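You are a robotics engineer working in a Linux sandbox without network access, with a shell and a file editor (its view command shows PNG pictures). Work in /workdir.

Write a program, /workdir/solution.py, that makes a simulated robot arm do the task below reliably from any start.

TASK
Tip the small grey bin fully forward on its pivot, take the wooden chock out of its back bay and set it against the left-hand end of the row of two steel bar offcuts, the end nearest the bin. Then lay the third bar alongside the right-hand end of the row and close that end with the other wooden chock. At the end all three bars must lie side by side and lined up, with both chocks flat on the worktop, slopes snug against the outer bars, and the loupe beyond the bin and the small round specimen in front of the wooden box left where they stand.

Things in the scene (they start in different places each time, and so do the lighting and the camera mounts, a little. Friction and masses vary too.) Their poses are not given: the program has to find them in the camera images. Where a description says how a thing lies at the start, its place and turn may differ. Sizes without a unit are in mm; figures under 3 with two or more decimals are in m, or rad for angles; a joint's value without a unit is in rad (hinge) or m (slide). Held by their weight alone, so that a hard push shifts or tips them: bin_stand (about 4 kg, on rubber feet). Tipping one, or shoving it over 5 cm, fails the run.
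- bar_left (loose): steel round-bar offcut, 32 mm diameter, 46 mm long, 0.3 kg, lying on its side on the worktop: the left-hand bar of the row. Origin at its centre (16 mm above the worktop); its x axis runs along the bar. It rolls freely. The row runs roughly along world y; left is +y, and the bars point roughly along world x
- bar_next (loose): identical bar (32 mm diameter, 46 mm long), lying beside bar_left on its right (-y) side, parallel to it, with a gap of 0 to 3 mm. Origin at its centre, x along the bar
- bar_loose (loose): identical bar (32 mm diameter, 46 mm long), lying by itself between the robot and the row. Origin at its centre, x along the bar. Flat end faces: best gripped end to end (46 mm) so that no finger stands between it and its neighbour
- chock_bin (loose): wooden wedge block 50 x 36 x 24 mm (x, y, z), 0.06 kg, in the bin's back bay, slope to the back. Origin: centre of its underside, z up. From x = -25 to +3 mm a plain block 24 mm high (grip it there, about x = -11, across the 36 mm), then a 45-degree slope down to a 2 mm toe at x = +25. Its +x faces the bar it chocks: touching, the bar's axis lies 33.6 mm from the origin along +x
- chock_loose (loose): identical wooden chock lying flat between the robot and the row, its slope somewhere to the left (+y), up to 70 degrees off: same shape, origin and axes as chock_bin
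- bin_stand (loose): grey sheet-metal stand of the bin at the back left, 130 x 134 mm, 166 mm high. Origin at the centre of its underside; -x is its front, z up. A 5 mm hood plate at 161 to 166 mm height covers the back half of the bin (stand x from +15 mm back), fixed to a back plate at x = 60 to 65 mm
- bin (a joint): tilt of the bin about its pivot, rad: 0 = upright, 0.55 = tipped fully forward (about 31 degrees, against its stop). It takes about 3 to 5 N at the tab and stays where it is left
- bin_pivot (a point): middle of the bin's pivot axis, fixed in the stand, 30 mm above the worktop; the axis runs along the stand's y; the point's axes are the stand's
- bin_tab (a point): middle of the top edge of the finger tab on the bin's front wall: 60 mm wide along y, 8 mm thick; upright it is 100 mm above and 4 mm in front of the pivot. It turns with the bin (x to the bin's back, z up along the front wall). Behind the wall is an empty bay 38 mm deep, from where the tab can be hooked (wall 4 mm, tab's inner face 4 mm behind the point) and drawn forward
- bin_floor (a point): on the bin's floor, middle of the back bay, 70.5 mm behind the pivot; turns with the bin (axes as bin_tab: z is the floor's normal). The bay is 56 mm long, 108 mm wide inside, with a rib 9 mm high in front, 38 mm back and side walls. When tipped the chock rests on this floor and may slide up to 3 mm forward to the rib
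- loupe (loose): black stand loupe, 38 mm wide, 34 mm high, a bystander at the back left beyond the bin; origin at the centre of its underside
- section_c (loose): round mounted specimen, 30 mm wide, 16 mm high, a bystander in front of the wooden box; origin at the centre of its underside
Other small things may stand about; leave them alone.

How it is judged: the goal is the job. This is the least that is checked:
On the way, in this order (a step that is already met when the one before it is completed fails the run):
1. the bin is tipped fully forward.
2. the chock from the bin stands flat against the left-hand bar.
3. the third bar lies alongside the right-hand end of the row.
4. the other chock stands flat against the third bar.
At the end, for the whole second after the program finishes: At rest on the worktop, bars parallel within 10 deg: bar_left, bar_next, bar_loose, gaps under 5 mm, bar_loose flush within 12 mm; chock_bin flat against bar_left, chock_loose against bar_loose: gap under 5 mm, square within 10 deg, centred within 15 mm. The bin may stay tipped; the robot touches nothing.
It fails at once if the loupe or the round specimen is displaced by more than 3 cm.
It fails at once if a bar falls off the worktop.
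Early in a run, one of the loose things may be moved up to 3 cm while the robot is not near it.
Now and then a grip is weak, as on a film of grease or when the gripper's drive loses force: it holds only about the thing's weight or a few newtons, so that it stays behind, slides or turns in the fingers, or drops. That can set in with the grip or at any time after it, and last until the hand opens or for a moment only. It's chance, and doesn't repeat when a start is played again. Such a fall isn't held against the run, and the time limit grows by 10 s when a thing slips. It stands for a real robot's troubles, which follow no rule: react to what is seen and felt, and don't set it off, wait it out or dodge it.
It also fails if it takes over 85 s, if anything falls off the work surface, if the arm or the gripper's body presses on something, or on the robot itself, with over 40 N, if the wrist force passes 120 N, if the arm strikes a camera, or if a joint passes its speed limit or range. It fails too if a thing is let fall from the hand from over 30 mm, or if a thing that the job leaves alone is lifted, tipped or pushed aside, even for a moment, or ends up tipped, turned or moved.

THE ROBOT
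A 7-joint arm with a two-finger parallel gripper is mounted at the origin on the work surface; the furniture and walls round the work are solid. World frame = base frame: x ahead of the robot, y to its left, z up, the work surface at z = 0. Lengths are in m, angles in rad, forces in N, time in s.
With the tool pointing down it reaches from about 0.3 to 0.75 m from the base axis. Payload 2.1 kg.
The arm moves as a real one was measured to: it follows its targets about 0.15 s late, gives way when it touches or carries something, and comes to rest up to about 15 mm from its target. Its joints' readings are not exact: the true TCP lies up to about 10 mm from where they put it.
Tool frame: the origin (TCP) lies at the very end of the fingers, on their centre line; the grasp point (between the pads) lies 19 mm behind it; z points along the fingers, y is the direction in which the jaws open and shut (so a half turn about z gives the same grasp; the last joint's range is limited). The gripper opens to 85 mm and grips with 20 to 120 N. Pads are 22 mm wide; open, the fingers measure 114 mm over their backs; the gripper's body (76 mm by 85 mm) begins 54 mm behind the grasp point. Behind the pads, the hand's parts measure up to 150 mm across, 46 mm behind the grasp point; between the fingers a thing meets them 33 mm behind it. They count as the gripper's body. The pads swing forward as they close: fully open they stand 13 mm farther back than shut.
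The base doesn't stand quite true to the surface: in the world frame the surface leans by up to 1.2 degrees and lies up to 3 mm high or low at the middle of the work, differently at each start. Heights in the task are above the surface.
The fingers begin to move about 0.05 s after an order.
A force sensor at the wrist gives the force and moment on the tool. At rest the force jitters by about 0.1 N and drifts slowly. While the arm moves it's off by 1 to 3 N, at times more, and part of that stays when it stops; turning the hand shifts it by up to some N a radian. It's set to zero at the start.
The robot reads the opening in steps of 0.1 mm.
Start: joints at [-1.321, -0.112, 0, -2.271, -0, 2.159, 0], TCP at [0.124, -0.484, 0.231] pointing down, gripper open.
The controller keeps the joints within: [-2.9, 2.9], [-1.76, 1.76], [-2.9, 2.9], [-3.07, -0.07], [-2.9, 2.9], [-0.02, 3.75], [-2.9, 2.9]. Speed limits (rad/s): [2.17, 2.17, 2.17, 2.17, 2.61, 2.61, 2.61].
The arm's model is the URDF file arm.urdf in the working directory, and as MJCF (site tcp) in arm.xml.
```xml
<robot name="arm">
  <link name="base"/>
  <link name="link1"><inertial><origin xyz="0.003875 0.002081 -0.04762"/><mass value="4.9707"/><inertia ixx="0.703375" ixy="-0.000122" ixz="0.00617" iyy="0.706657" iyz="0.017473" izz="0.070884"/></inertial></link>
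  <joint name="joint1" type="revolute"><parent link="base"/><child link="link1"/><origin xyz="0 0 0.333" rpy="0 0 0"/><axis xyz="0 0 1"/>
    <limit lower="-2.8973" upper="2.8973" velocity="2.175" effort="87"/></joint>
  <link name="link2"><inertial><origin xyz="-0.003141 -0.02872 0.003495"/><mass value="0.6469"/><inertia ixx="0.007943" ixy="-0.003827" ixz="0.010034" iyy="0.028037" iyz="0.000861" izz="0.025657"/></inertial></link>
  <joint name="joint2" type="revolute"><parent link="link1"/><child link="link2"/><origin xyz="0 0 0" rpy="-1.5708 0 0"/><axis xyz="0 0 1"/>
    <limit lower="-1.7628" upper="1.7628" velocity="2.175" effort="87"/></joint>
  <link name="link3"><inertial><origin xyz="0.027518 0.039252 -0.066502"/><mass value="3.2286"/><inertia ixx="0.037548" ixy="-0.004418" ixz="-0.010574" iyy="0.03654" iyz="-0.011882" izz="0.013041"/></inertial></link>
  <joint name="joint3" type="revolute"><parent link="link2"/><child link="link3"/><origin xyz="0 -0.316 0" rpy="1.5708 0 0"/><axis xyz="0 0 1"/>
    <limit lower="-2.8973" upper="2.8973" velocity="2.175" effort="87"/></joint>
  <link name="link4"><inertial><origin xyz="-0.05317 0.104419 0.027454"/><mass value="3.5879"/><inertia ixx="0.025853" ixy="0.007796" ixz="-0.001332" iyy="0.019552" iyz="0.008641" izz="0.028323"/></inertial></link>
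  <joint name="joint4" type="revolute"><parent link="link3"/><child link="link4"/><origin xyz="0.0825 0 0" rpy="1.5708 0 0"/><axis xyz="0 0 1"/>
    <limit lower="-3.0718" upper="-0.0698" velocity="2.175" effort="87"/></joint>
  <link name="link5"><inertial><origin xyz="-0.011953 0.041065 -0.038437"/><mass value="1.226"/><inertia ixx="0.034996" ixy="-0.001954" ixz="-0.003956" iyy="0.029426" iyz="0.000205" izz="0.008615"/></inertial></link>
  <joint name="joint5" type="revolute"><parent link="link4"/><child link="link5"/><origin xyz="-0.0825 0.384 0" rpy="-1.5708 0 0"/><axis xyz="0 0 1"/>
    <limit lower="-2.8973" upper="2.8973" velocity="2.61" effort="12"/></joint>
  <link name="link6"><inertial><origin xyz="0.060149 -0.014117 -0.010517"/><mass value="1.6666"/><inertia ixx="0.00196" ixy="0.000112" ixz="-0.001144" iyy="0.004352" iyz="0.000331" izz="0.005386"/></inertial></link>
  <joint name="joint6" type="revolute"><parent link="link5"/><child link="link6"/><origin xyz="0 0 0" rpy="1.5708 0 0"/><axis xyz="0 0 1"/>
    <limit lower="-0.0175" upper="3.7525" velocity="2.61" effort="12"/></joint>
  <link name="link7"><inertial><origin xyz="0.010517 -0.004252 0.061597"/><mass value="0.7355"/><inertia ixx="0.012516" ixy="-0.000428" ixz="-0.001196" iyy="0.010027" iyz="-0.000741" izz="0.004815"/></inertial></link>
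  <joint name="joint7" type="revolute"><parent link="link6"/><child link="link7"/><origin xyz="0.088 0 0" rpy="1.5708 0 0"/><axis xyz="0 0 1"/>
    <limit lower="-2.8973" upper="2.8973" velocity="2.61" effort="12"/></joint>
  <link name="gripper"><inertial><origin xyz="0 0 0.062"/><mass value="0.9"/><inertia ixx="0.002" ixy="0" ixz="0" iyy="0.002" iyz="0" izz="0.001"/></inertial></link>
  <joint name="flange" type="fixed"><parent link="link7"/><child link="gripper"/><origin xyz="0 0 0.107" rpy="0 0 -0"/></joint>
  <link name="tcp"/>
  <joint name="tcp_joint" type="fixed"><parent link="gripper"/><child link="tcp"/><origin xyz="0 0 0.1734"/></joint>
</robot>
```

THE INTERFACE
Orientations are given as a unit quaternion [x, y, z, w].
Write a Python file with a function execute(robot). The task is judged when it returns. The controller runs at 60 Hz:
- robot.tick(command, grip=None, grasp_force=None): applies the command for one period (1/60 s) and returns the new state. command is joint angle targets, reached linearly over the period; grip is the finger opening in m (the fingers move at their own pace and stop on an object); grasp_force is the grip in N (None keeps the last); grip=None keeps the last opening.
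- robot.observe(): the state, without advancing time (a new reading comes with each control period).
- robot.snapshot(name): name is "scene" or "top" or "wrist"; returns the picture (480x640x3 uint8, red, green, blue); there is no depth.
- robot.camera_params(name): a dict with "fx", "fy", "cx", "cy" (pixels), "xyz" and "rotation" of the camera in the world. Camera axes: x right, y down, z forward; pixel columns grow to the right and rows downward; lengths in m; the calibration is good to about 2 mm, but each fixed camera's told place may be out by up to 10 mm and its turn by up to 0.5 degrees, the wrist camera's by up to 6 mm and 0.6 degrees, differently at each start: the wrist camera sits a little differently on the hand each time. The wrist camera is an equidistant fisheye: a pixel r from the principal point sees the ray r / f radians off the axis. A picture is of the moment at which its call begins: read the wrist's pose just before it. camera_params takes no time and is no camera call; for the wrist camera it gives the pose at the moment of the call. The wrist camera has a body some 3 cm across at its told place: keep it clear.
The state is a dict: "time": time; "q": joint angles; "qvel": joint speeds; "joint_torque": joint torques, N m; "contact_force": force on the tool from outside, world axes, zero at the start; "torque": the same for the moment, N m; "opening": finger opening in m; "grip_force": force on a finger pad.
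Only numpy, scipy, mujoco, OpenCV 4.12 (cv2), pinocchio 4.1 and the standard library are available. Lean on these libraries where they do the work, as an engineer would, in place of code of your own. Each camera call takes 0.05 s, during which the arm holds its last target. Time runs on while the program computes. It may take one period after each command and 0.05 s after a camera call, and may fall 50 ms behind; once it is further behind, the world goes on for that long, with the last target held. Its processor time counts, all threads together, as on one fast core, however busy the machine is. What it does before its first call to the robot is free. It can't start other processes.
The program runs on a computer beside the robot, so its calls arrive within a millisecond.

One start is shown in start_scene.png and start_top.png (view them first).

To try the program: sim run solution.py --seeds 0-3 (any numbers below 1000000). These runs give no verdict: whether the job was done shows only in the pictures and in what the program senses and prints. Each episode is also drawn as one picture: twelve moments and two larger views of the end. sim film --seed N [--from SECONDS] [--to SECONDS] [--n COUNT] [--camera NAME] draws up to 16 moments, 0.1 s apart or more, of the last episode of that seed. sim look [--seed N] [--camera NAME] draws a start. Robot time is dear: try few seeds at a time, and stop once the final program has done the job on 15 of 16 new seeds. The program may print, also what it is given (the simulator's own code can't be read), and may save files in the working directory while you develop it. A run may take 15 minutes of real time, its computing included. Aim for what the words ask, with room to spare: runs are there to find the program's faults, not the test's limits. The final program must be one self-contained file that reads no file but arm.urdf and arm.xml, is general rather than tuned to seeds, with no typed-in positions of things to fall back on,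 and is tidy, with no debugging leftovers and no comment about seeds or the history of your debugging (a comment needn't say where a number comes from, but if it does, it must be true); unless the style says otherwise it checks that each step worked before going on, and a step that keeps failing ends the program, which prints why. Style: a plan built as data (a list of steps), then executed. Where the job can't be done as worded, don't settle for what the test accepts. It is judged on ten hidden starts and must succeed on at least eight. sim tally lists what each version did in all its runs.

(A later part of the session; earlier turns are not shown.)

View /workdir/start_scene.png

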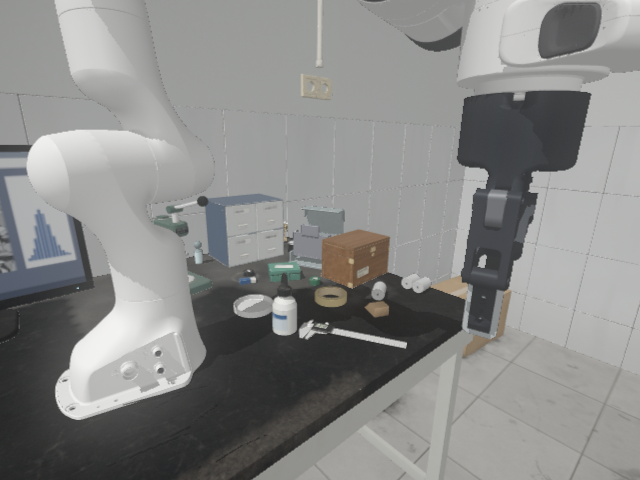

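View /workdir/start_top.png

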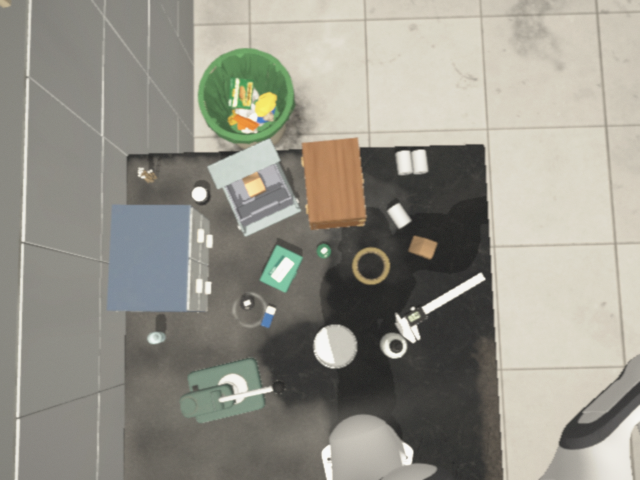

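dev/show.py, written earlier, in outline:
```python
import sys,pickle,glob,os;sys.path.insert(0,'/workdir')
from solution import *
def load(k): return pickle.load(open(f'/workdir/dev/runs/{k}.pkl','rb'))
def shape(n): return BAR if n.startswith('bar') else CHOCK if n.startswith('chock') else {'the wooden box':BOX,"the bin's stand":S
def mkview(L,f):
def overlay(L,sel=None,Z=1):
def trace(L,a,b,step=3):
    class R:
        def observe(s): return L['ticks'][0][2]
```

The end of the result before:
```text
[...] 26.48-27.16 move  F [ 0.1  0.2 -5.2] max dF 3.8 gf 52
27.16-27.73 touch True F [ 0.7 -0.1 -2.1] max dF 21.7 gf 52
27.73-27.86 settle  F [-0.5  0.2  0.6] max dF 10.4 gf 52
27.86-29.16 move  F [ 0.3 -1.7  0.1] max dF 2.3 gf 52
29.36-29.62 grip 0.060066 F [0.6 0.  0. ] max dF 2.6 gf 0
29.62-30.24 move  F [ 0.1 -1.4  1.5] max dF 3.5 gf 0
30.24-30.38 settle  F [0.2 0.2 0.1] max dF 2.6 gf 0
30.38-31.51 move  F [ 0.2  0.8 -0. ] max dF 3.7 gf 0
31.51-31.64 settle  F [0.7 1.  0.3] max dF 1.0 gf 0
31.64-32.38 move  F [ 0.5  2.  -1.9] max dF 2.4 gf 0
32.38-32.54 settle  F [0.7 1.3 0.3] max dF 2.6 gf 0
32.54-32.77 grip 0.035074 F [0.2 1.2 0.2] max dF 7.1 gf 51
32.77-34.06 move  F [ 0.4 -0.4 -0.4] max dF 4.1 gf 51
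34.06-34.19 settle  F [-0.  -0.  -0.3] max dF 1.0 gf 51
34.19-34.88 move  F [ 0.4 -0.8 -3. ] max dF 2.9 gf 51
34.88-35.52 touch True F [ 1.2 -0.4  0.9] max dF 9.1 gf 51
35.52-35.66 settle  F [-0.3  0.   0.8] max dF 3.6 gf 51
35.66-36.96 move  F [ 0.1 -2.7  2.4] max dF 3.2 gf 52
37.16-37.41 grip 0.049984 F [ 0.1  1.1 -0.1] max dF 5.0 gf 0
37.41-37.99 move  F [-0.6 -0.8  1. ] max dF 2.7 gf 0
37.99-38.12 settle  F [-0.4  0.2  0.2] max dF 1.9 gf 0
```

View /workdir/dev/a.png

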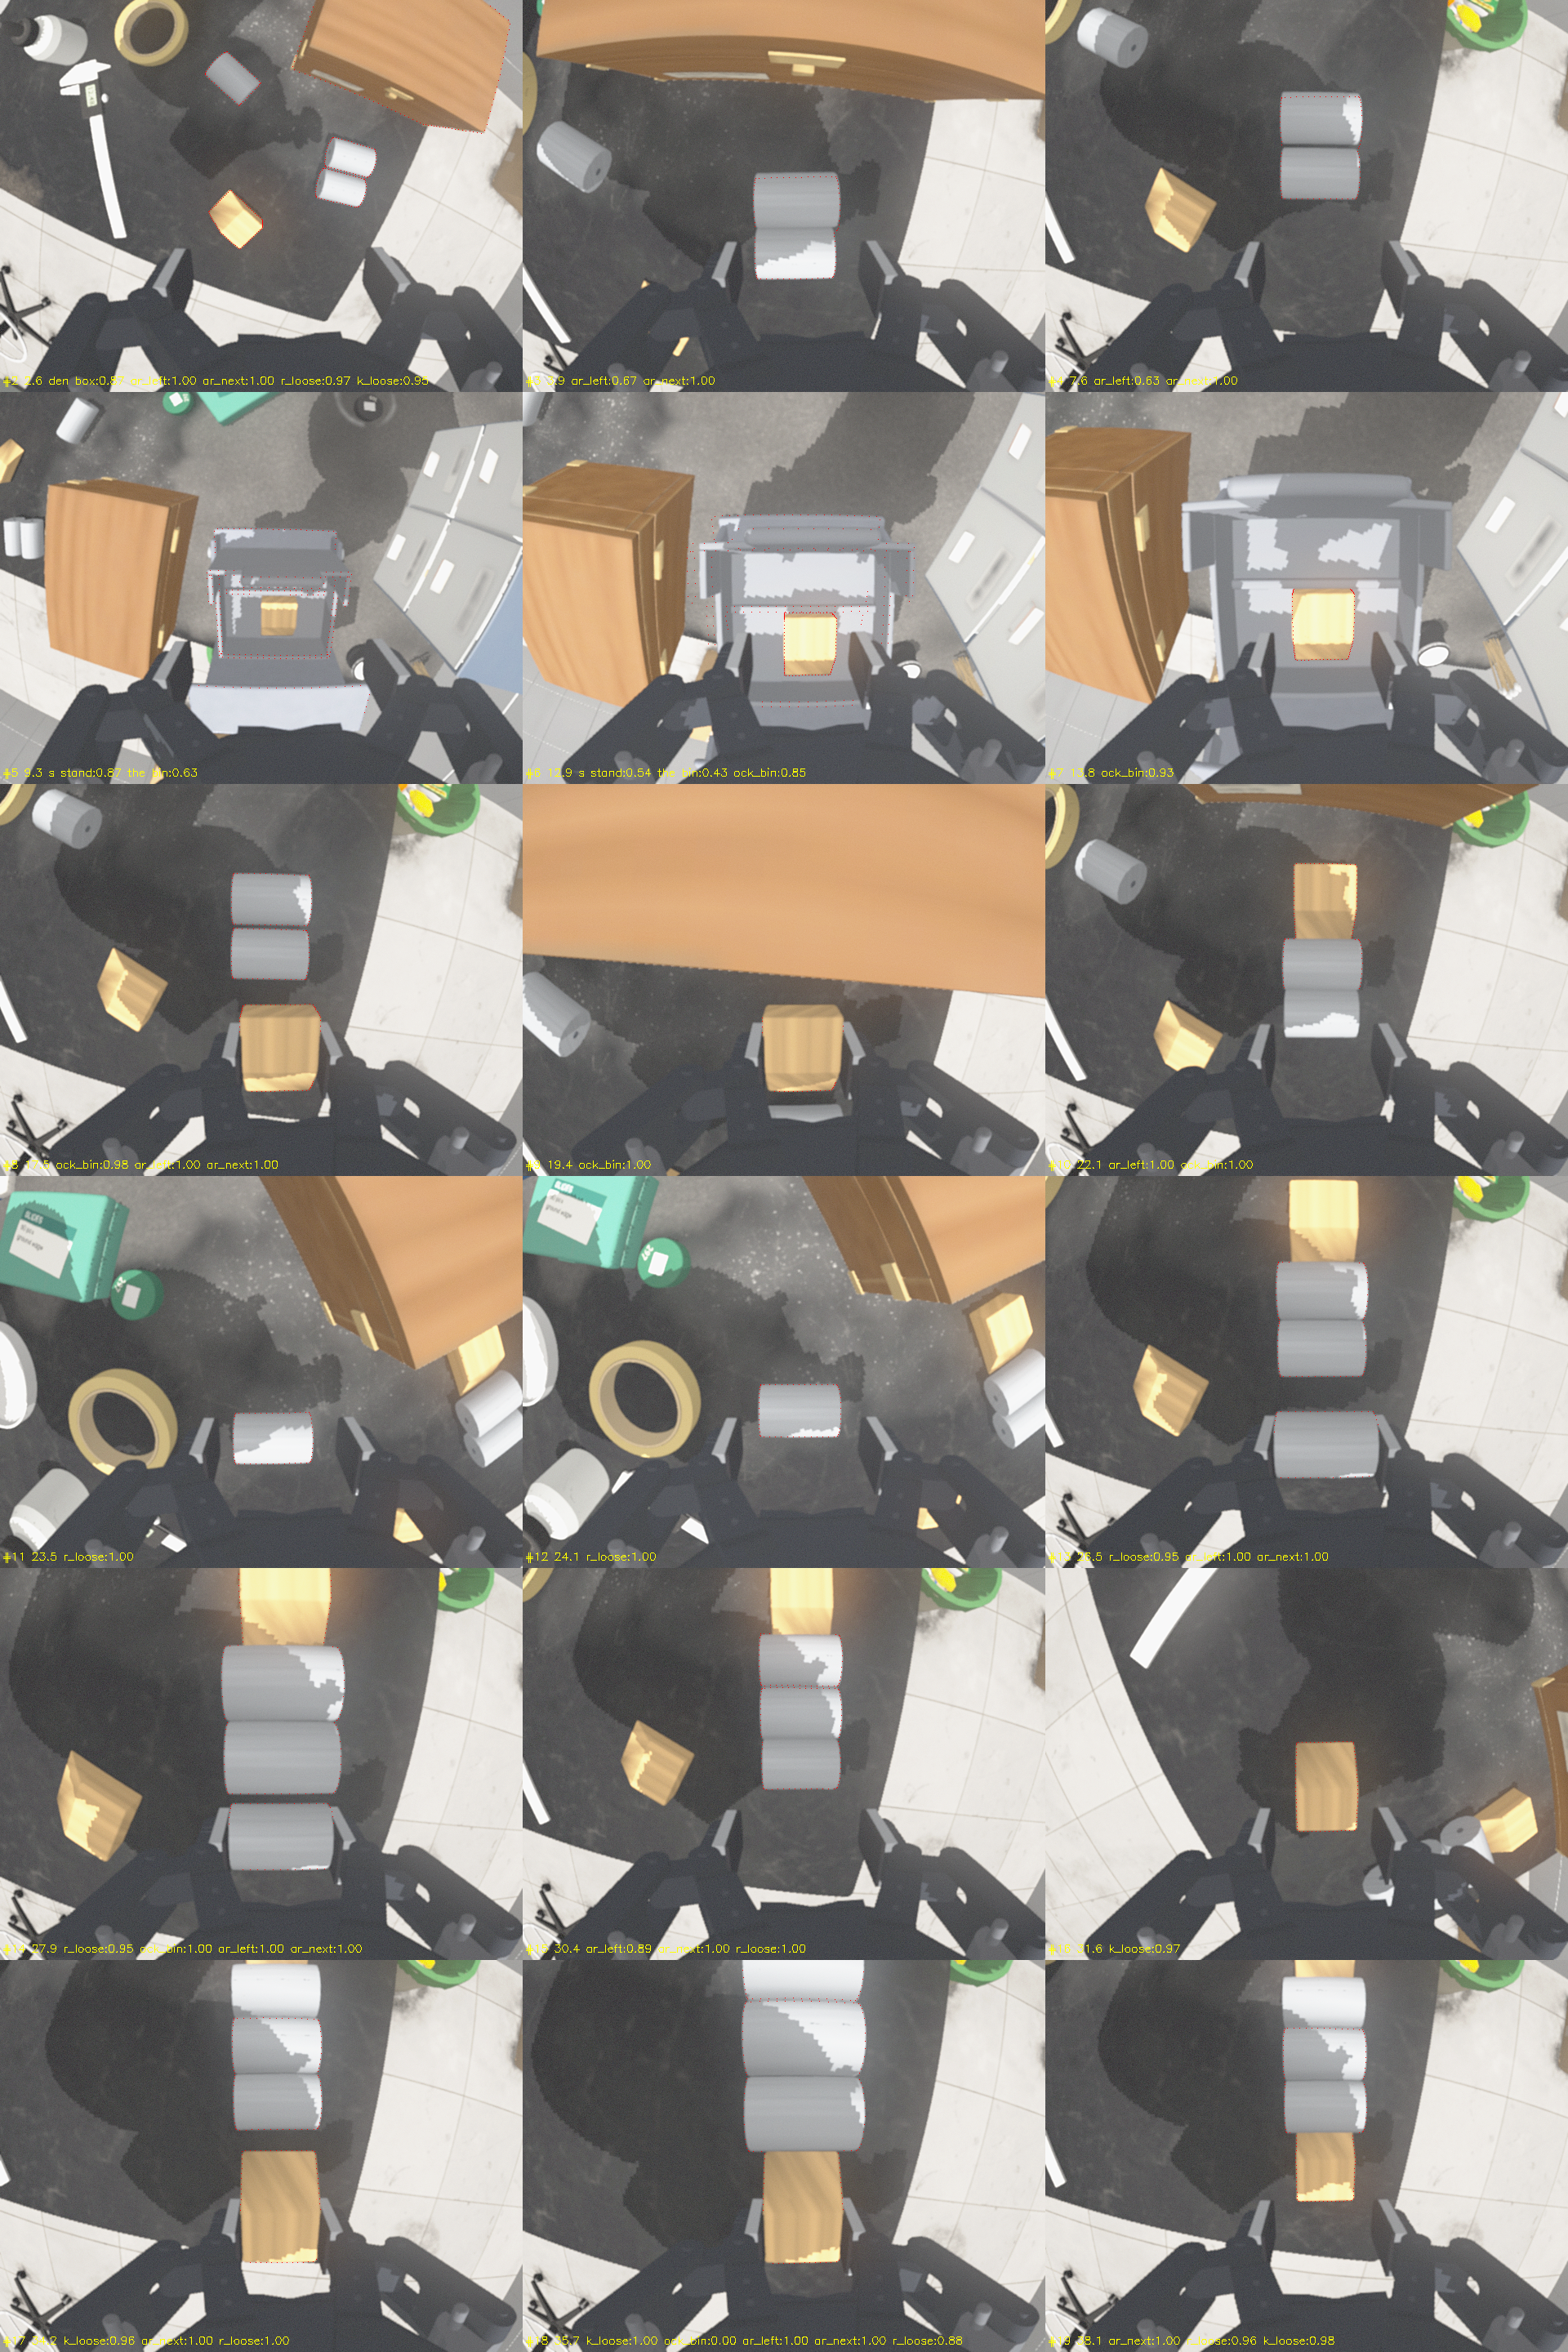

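```bash
cd /workdir; k=18114539; python3 dev/show.py $k o 2 5 6; python3 dev/show.py $k t 10.2 12.3 5; echo; python3 dev/show.py $k t 27.1 29.7 4; python3 - <<'E'
import sys;sys.path.insert(0,'dev')
from show import *
L=load(18114539)
for f in L['fits']:
    print(f['shot'],*[f"{n[-8:]} {f['poses'][n][:3,3]*1e3} {np.degrees(Rotation.from_matrix(f['poses'][n][:3,:3]).as_euler('ZYX'))} {a:.2f}|" for n,a in zip(f['names'],f['agree'])])
E
```

View /workdir/dev/a.png

View /workdir/pics/film_4_1.png

```text
10.21 [527.2 205.2 114.7] err [-0.  -1.1 -2.6] F [ 0.5  1.4 -0.1] op 0.0 gf 0.0
10.29 [526.5 205.  110.6] err [ 0.6 -1.   1.2] F [ 0.5  1.3 -1.1] op 0.0 gf 0.0
10.38 [526.6 205.  111. ] err [-1.4 -1.5  0.8] F [0.5 1.8 0.2] op 0.0 gf 0.0
10.46 [525.4 204.5 111.4] err [-4.  -2.2  0.4] F [1.1 2.  0.7] op 0.0 gf 0.0
10.54 [521.6 202.8 111.4] err [-4.1 -1.7  0.4] F [-0.1  1.4 -0.4] op 0.0 gf 0.0
10.62 [517.7 201.1 111. ] err [-5.4 -1.5  0.8] F [ 4.7  3.  -2.9] op -0.0 gf 2.6
10.71 [515.6 200.8 111.6] err [-10.6  -3.3   0.3] F [5.5 3.2 0.4] op 0.0 gf 2.2
10.79 [510.1 199.4 112.1] err [-11.4  -3.9  -0.3] F [ 3.3  5.2 -1.1] op 0.0 gf 2.2
10.88 [502.3 197.2 111.6] err [-9.7 -3.5 -0.8] F [ 3.5  4.7 -0.4] op -0.0 gf 2.2
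10.96 [494.6 195.3 110.4] err [-9.  -3.7 -1.3] F [6.  4.6 0. ] op -0.0 gf 2.6
11.04 [487.2 193.4 108.8] err [-6.6 -3.3 -1. ] F [ 3.9  3.5 -1.9] op -0.0 gf 2.5
11.12 [481.8 191.9 107.5] err [-2.4 -2.1  0.1] F [ 3.3  4.1 -3.6] op -0.0 gf 2.3
11.21 [480.9 191.6 107.7] err [-2.3 -2.1 -0.7] F [1.7 2.5 0. ] op 0.0 gf 0.6
11.29 [480.  191.2 107.6] err [-3.1 -2.2 -1.7] F [ 6.   4.5 -1.8] op 0.0 gf 2.4
11.38 [478.7 190.7 107.1] err [-3.5 -2.2 -2.3] F [ 6.2  4.9 -1.6] op -0.0 gf 2.3
11.46 [476.9 190.1 106.1] err [-3.4 -2.1 -2.3] F [ 5.5  5.  -1. ] op -0.0 gf 2.3
11.54 [474.4 189.3 104.7] err [-2.7 -1.9 -2. ] F [ 4.9  4.9 -1.1] op -0.0 gf 2.3
11.62 [472.9 189.  103.8] err [-2.9 -2.  -2.3] F [ 7.5  5.2 -1.5] op 0.0 gf 3.0
11.71 [472.9 189.  103.8] err [-4.5 -2.5 -3.3] F [ 7.8  5.7 -0.4] op 0.0 gf 3.6
11.79 [472.7 188.9 103.8] err [-4.5 -2.5 -3.4] F [ 9.9  6.8 -0.4] op 0.0 gf 4.5
11.88 [473.3 189.2 104.2] err [-0.9 -1.5 -1.2] F [1.8 3.3 1.6] op 0.0 gf 0.7
11.96 [473.2 189.  104.2] err [ 1.2 -0.7 -0. ] F [ 4.3  4.1 -1.1] op 0.0 gf 1.7
12.04 [473.7 188.9 104.5] err [9.1 1.8 3.4] F [-0.5  1.6 -0. ] op 0.0 gf 0.0
12.12 [478.9 189.4 107. ] err [17.5  5.5  7.1] F [-1.   1.3 -1.8] op 0.0 gf 0.0
12.21 [492.4 193.  114.5] err [15.3  5.2  4.8] F [0.2 2.  1.9] op 0.0 gf 0.0
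12.29 [505.4 196.9 121.7] err [ 5.8  2.4 -0.8] F [2.3 1.9 1.9] op 0.0 gf 0.0

27.11 [ 586.5 -180.8    7. ] err [ 1.5 -0.7 -1.8] F [-0.9 -0.6 -4.5] op 45.3 gf 51.8
27.18 [ 586.1 -180.9    2.1] err [ 2.  -0.7  2.8] F [-0.5  0.3 -5.5] op 45.3 gf 51.8
27.24 [ 586.6 -181.     2.1] err [ 1.5 -0.5  2.3] F [-0.6  0.5 -2.7] op 45.3 gf 51.8
27.31 [ 588.2 -181.5    3.2] err [-0.1 -0.   0.1] F [-0.2 -0.2 -2.4] op 45.3 gf 51.8
27.38 [ 589.2 -181.8    3.9] err [-1.2  0.3 -1.6] F [ 0.2  0.1 -2.5] op 45.3 gf 51.8
27.44 [ 589.1 -181.9    3.8] err [-1.1  0.3 -2.5] F [ 0.1  0.3 -2.8] op 45.3 gf 51.8
27.51 [ 588.7 -181.7    2.9] err [-0.7  0.1 -2.6] F [-0.1 -0.2 -2.4] op 45.3 gf 51.8
27.57 [ 587.9 -181.5    1.4] err [ 0.  -0.1 -2.1] F [ 0.1  0.3 -2.7] op 45.3 gf 51.8
27.64 [ 588.1 -181.5    1.1] err [-0.1 -0.  -1.5] F [-1.3  0.5  1.8] op 45.3 gf 52.2
27.71 [ 588.2 -181.6    1.4] err [-0.2  0.  -0.7] F [-0.7  0.3 -2.9] op 45.3 gf 51.7
27.77 [ 588.  -181.5    1.4] err [-0.  -0.1 -0.3] F [-0.3  0.  -3. ] op 45.3 gf 51.7
27.84 [ 587.8 -181.4    1.1] err [ 0.2 -0.1 -0. ] F [-1.8  0.8  4. ] op 45.3 gf 52.7
27.96 [ 587.8 -181.5    1.1] err [ 0.2 -0.1 -0.1] F [-0.5  0.3  1.3] op 45.3 gf 52.1
28.02 [ 587.8 -181.5    1.1] err [ 0.2 -0.  -0.1] F [-0.5  0.4  1. ] op 45.3 gf 52.1
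28.09 [ 587.8 -181.5    1.1] err [ 0.2  0.2 -0.1] F [-0.5  0.3  1.2] op 45.3 gf 52.1
28.16 [ 587.8 -181.4    1.1] err [ 0.1  0.6 -0.1] F [-0.3  0.3  0.9] op 45.3 gf 52.1
28.23 [ 587.8 -181.5    1.1] err [-0.   1.2 -0.1] F [-0.4  0.3  0.7] op 45.3 gf 52.1
28.29 [ 587.8 -181.4    1.1] err [-0.1  1.9 -0.1] F [-0.5 -0.3  0.5] op 45.3 gf 52.1
28.36 [ 587.9 -181.3    1.2] err [-0.4  2.8 -0.1] F [-0.1 -0.7 -0.2] op 45.3 gf 52.1
28.43 [ 588.1 -180.7    1.1] err [-0.8  3.3 -0.1] F [-0.4 -1.3  0.3] op 45.3 gf 52.1
28.49 [ 588.4 -179.7    1.1] err [-1.3  3.4 -0.1] F [ 0.8 -1.   0.7] op 45.3 gf 52.1
28.56 [ 588.6 -178.     1.1] err [-1.6  2.9 -0.1] F [ 0.3 -1.5  0.5] op 45.3 gf 52.1
28.62 [ 588.5 -176.2    1.1] err [-1.7  2.3 -0.1] F [-0.  -1.  -0.1] op 45.3 gf 52.1
28.69 [ 588.1 -174.4    1.1] err [-1.5  1.6 -0. ] F [ 0.4 -1.2 -0.2] op 45.3 gf 52.1
28.76 [ 587.7 -173.3    1.1] err [-1.2  1.5 -0.1] F [ 0.5 -0.3  0.2] op 45.3 gf 52.1
28.82 [ 587.2 -172.4    1.1] err [-0.9  1.4 -0.1] F [ 0.5 -0.3 -0.1] op 45.3 gf 52.1
28.89 [ 586.8 -171.7    1.1] err [-0.6  1.4 -0.1] F [ 0.5 -1.   0.2] op 45.3 gf 52.1
28.96 [ 586.7 -171.4    1.1] err [-0.6  1.5 -0.1] F [ 0.5 -1.6 -0.1] op 45.3 gf 52.0
29.02 [ 586.7 -171.3    1.1] err [-0.6  1.7 -0.1] F [ 0.6 -1.3 -0.1] op 45.3 gf 52.1
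29.09 [ 586.7 -171.4    1.1] err [-0.6  1.8 -0.1] F [ 0.5 -1.7 -0. ] op 45.3 gf 52.0
29.16 [ 586.7 -171.3    1.1] err [-0.6  1.8 -0.1] F [ 0.3 -1.7  0.1] op 45.3 gf 52.0
29.23 [ 586.7 -171.2    1.1] err [-0.7  1.7 -0.1] F [-0.2 -1.6  0.2] op 45.3 gf 52.0
29.29 [ 586.7 -171.     1.1] err [-0.7  1.5 -0.1] F [ 0.1 -2.   0.3] op 45.3 gf 52.0
29.36 [ 586.7 -170.6    1.1] err [-0.6  1.1 -0.1] F [ 0.4 -1.7  0.5] op 45.3 gf 52.0
29.43 [ 586.6 -170.3    1. ] err [-0.6  0.8 -0. ] F [ 0.1 -0.   0.1] op 46.7 gf 0.0
29.49 [ 585.5 -169.3    0.1] err [ 0.6 -0.3  0.9] F [-0.   0.  -0.1] op 55.9 gf 0.0
29.56 [ 583.9 -168.1   -1.1] err [ 2.1 -1.4  2.1] F [ 0.6  0.4 -0.4] op 59.9 gf 0.0
29.62 [ 583.5 -167.8   -1.4] err [ 2.6 -1.7  2.4] F [0.6 0.  0. ] op 60.1 gf 0.0
29.69 [ 583.7 -167.8   -1.2] err [ 2.4 -1.7  3.6] F [ 0.3  0.4 -0.1] op 60.1 gf 0.0
0 pads [ 120.4 -487.9  230.9] [-75.4   0.1   0. ] 0.72|
1 oden box [547.8  67.4   0. ] [4. 0. 0.] 0.82| bar_left [562.2 -55.8   0. ] [-83.3   0.    0. ] 0.74| bar_next [565.1 -88.9   0. ] [-82.5   0.    0. ] 0.60| ar_loose [420.7 -29.    0. ] [-110.7    0.     0. ] 0.95| ck_loose [ 475.  -164.8    0. ] [157.2   0.    0. ] 1.00|
1 's stand [533.5 228.6   0. ] [17.5  0.   0. ] 0.94| the bin [490.1 214.9  30. ] [17.5  0.   0. ] 0.66|
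2 oden box [563.8  44.6  -4. ] [ 2.7  0.7 -0.5] 0.87| bar_left [574.9 -80.3  -3. ] [-82.5  -0.5  -0.7] 1.00| bar_next [ 578.6 -114.6   -2.7] [-82.7  -0.5  -0.7] 1.00| ar_loose [432.5 -49.6  -1.6] [-112.9   -0.8   -0.4] 0.97| ck_loose [ 485.3 -189.6   -0.8] [156.1  -0.4   0.8] 0.95|
3 bar_left [573.4 -78.6  -1.2] [-81.6  -0.5  -0.7] 0.67| bar_next [ 576.8 -109.9   -0.9] [-82.2  -0.5  -0.7] 1.00|
4 bar_left [ 578.2 -112.4   -1.7] [-80.4  -0.4  -0.8] 0.63| bar_next [ 582.6 -144.    -1.4] [-81.8  -0.5  -0.7] 1.00|
5 's stand [550.1 210.4  -0.2] [16.6 -0.  -0.2] 0.87| the bin [506.4 197.5  29.8] [16.6 -0.2 -0.2] 0.63|
6 's stand [545.1 208.6   5.4] [16.4  0.1 -0.3] 0.54| the bin [501.5 195.9  35.5] [ 16.6 -30.1  -0.3] 0.43|
6 hock_bin [562.1 217.7  66.4] [ 15.6 -30.1   0.1] 0.43|
6 hock_bin [559.8 222.1  67. ] [ 16.6 -30.1  -0.3] 0.85|
7 hock_bin [558.1 223.2  66.3] [ 16.6 -30.1  -0.4] 0.93|
8 hock_bin [ 593.7 -184.7   61. ] [-80.4  -7.1  -0.4] 0.98|
8 bar_left [ 577.7 -109.5   -2.3] [-81.8  -0.5  -0.7] 1.00| bar_next [ 582.6 -143.9   -2. ] [-82.1  -0.5  -0.7] 1.00|
9 hock_bin [571.1 -64.   -0.8] [-81.9  -0.5  -0.7] 1.00|
10 bar_left [ 577.9 -112.2   -2.1] [-82.3  -0.5  -0.7] 1.00| hock_bin [574.3 -75.7  -0.4] [-82.1  -0.5  -0.5] 1.00|
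11 ar_loose [432.4 -50.2  -0.9] [-110.5   -0.8   -0.4] 0.21|
11 ar_loose [422.2 -65.2   1. ] [-112.8   -0.8   -0.4] 1.00|
12 ar_loose [422.5 -65.1   0.9] [-112.8   -0.8   -0.4] 1.00|
13 ar_loose [ 589.4 -181.6   39.4] [-82.   -0.5  -0.8] 0.95|
13 bar_left [ 578.1 -111.8   -2.4] [-82.   -0.5  -0.7] 1.00| bar_next [ 582.8 -144.1   -2.3] [-81.8  -0.5  -0.7] 1.00|
14 ar_loose [ 588.  -181.4   -0.5] [-82.   -0.4  -0.8] 0.95|
14 hock_bin [573.6 -72.   -0.7] [-81.4  -0.5  -0.5] 1.00| bar_left [ 577.8 -110.7   -2.6] [-81.8  -0.5  -0.7] 1.00| bar_next [ 582.5 -143.    -2.5] [-81.9  -0.5  -0.7] 1.00|
15 bar_left [ 577.5 -107.3   -3. ] [-82.5  -0.5  -0.7] 0.89| bar_next [ 582.2 -140.5   -2.9] [-82.5  -0.5  -0.7] 1.00| ar_loose [ 586.8 -171.5   -0.9] [-82.   -0.5  -0.8] 1.00|
16 ck_loose [ 484.8 -188.3   -1.9] [156.7  -0.4   0.8] 0.38|
16 ck_loose [ 485.4 -185.6   -0.4] [156.8  -0.4   0.8] 0.97|
17 ck_loose [ 593.9 -217.3   41.7] [97.7  0.3  0.8] 0.96|
17 bar_next [ 582.4 -140.1   -3.8] [-82.5  -0.5  -0.7] 1.00| ar_loose [ 587.1 -171.5   -1.7] [-81.8  -0.5  -0.8] 1.00|
18 ck_loose [ 593.6 -215.5   -1.3] [98.1  0.4  0.8] 1.00|
18 hock_bin [573.6 -72.   -0.7] [-81.4  -0.5  -0.5] 0.00| bar_left [ 577.5 -105.4   -3. ] [-83.   -0.5  -0.7] 1.00| bar_next [ 582.1 -138.6   -3.8] [-81.6  -0.5  -0.7] 1.00| ar_loose [ 586.9 -170.5   -1.8] [-81.8  -0.5  -0.8] 0.88|
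18 hock_bin [573.6 -72.   -0.6] [-81.4  -0.5  -0.5] 0.00| bar_left [ 577.4 -105.2   -2.9] [-81.9  -0.5  -0.7] 1.00| bar_next [ 582.1 -138.7   -3.7] [-81.9  -0.5  -0.7] 1.00| ar_loose [ 586.9 -170.5   -1.7] [-81.8  -0.5  -0.8] 0.88|
19 bar_next [ 582.2 -139.    -3.3] [-82.7  -0.5  -0.7] 1.00| ar_loose [ 586.8 -170.1   -1.3] [-81.9  -0.5  -0.8] 0.96| ck_loose [ 592.2 -204.    -1. ] [98.3  0.4  0.7] 0.98|
```

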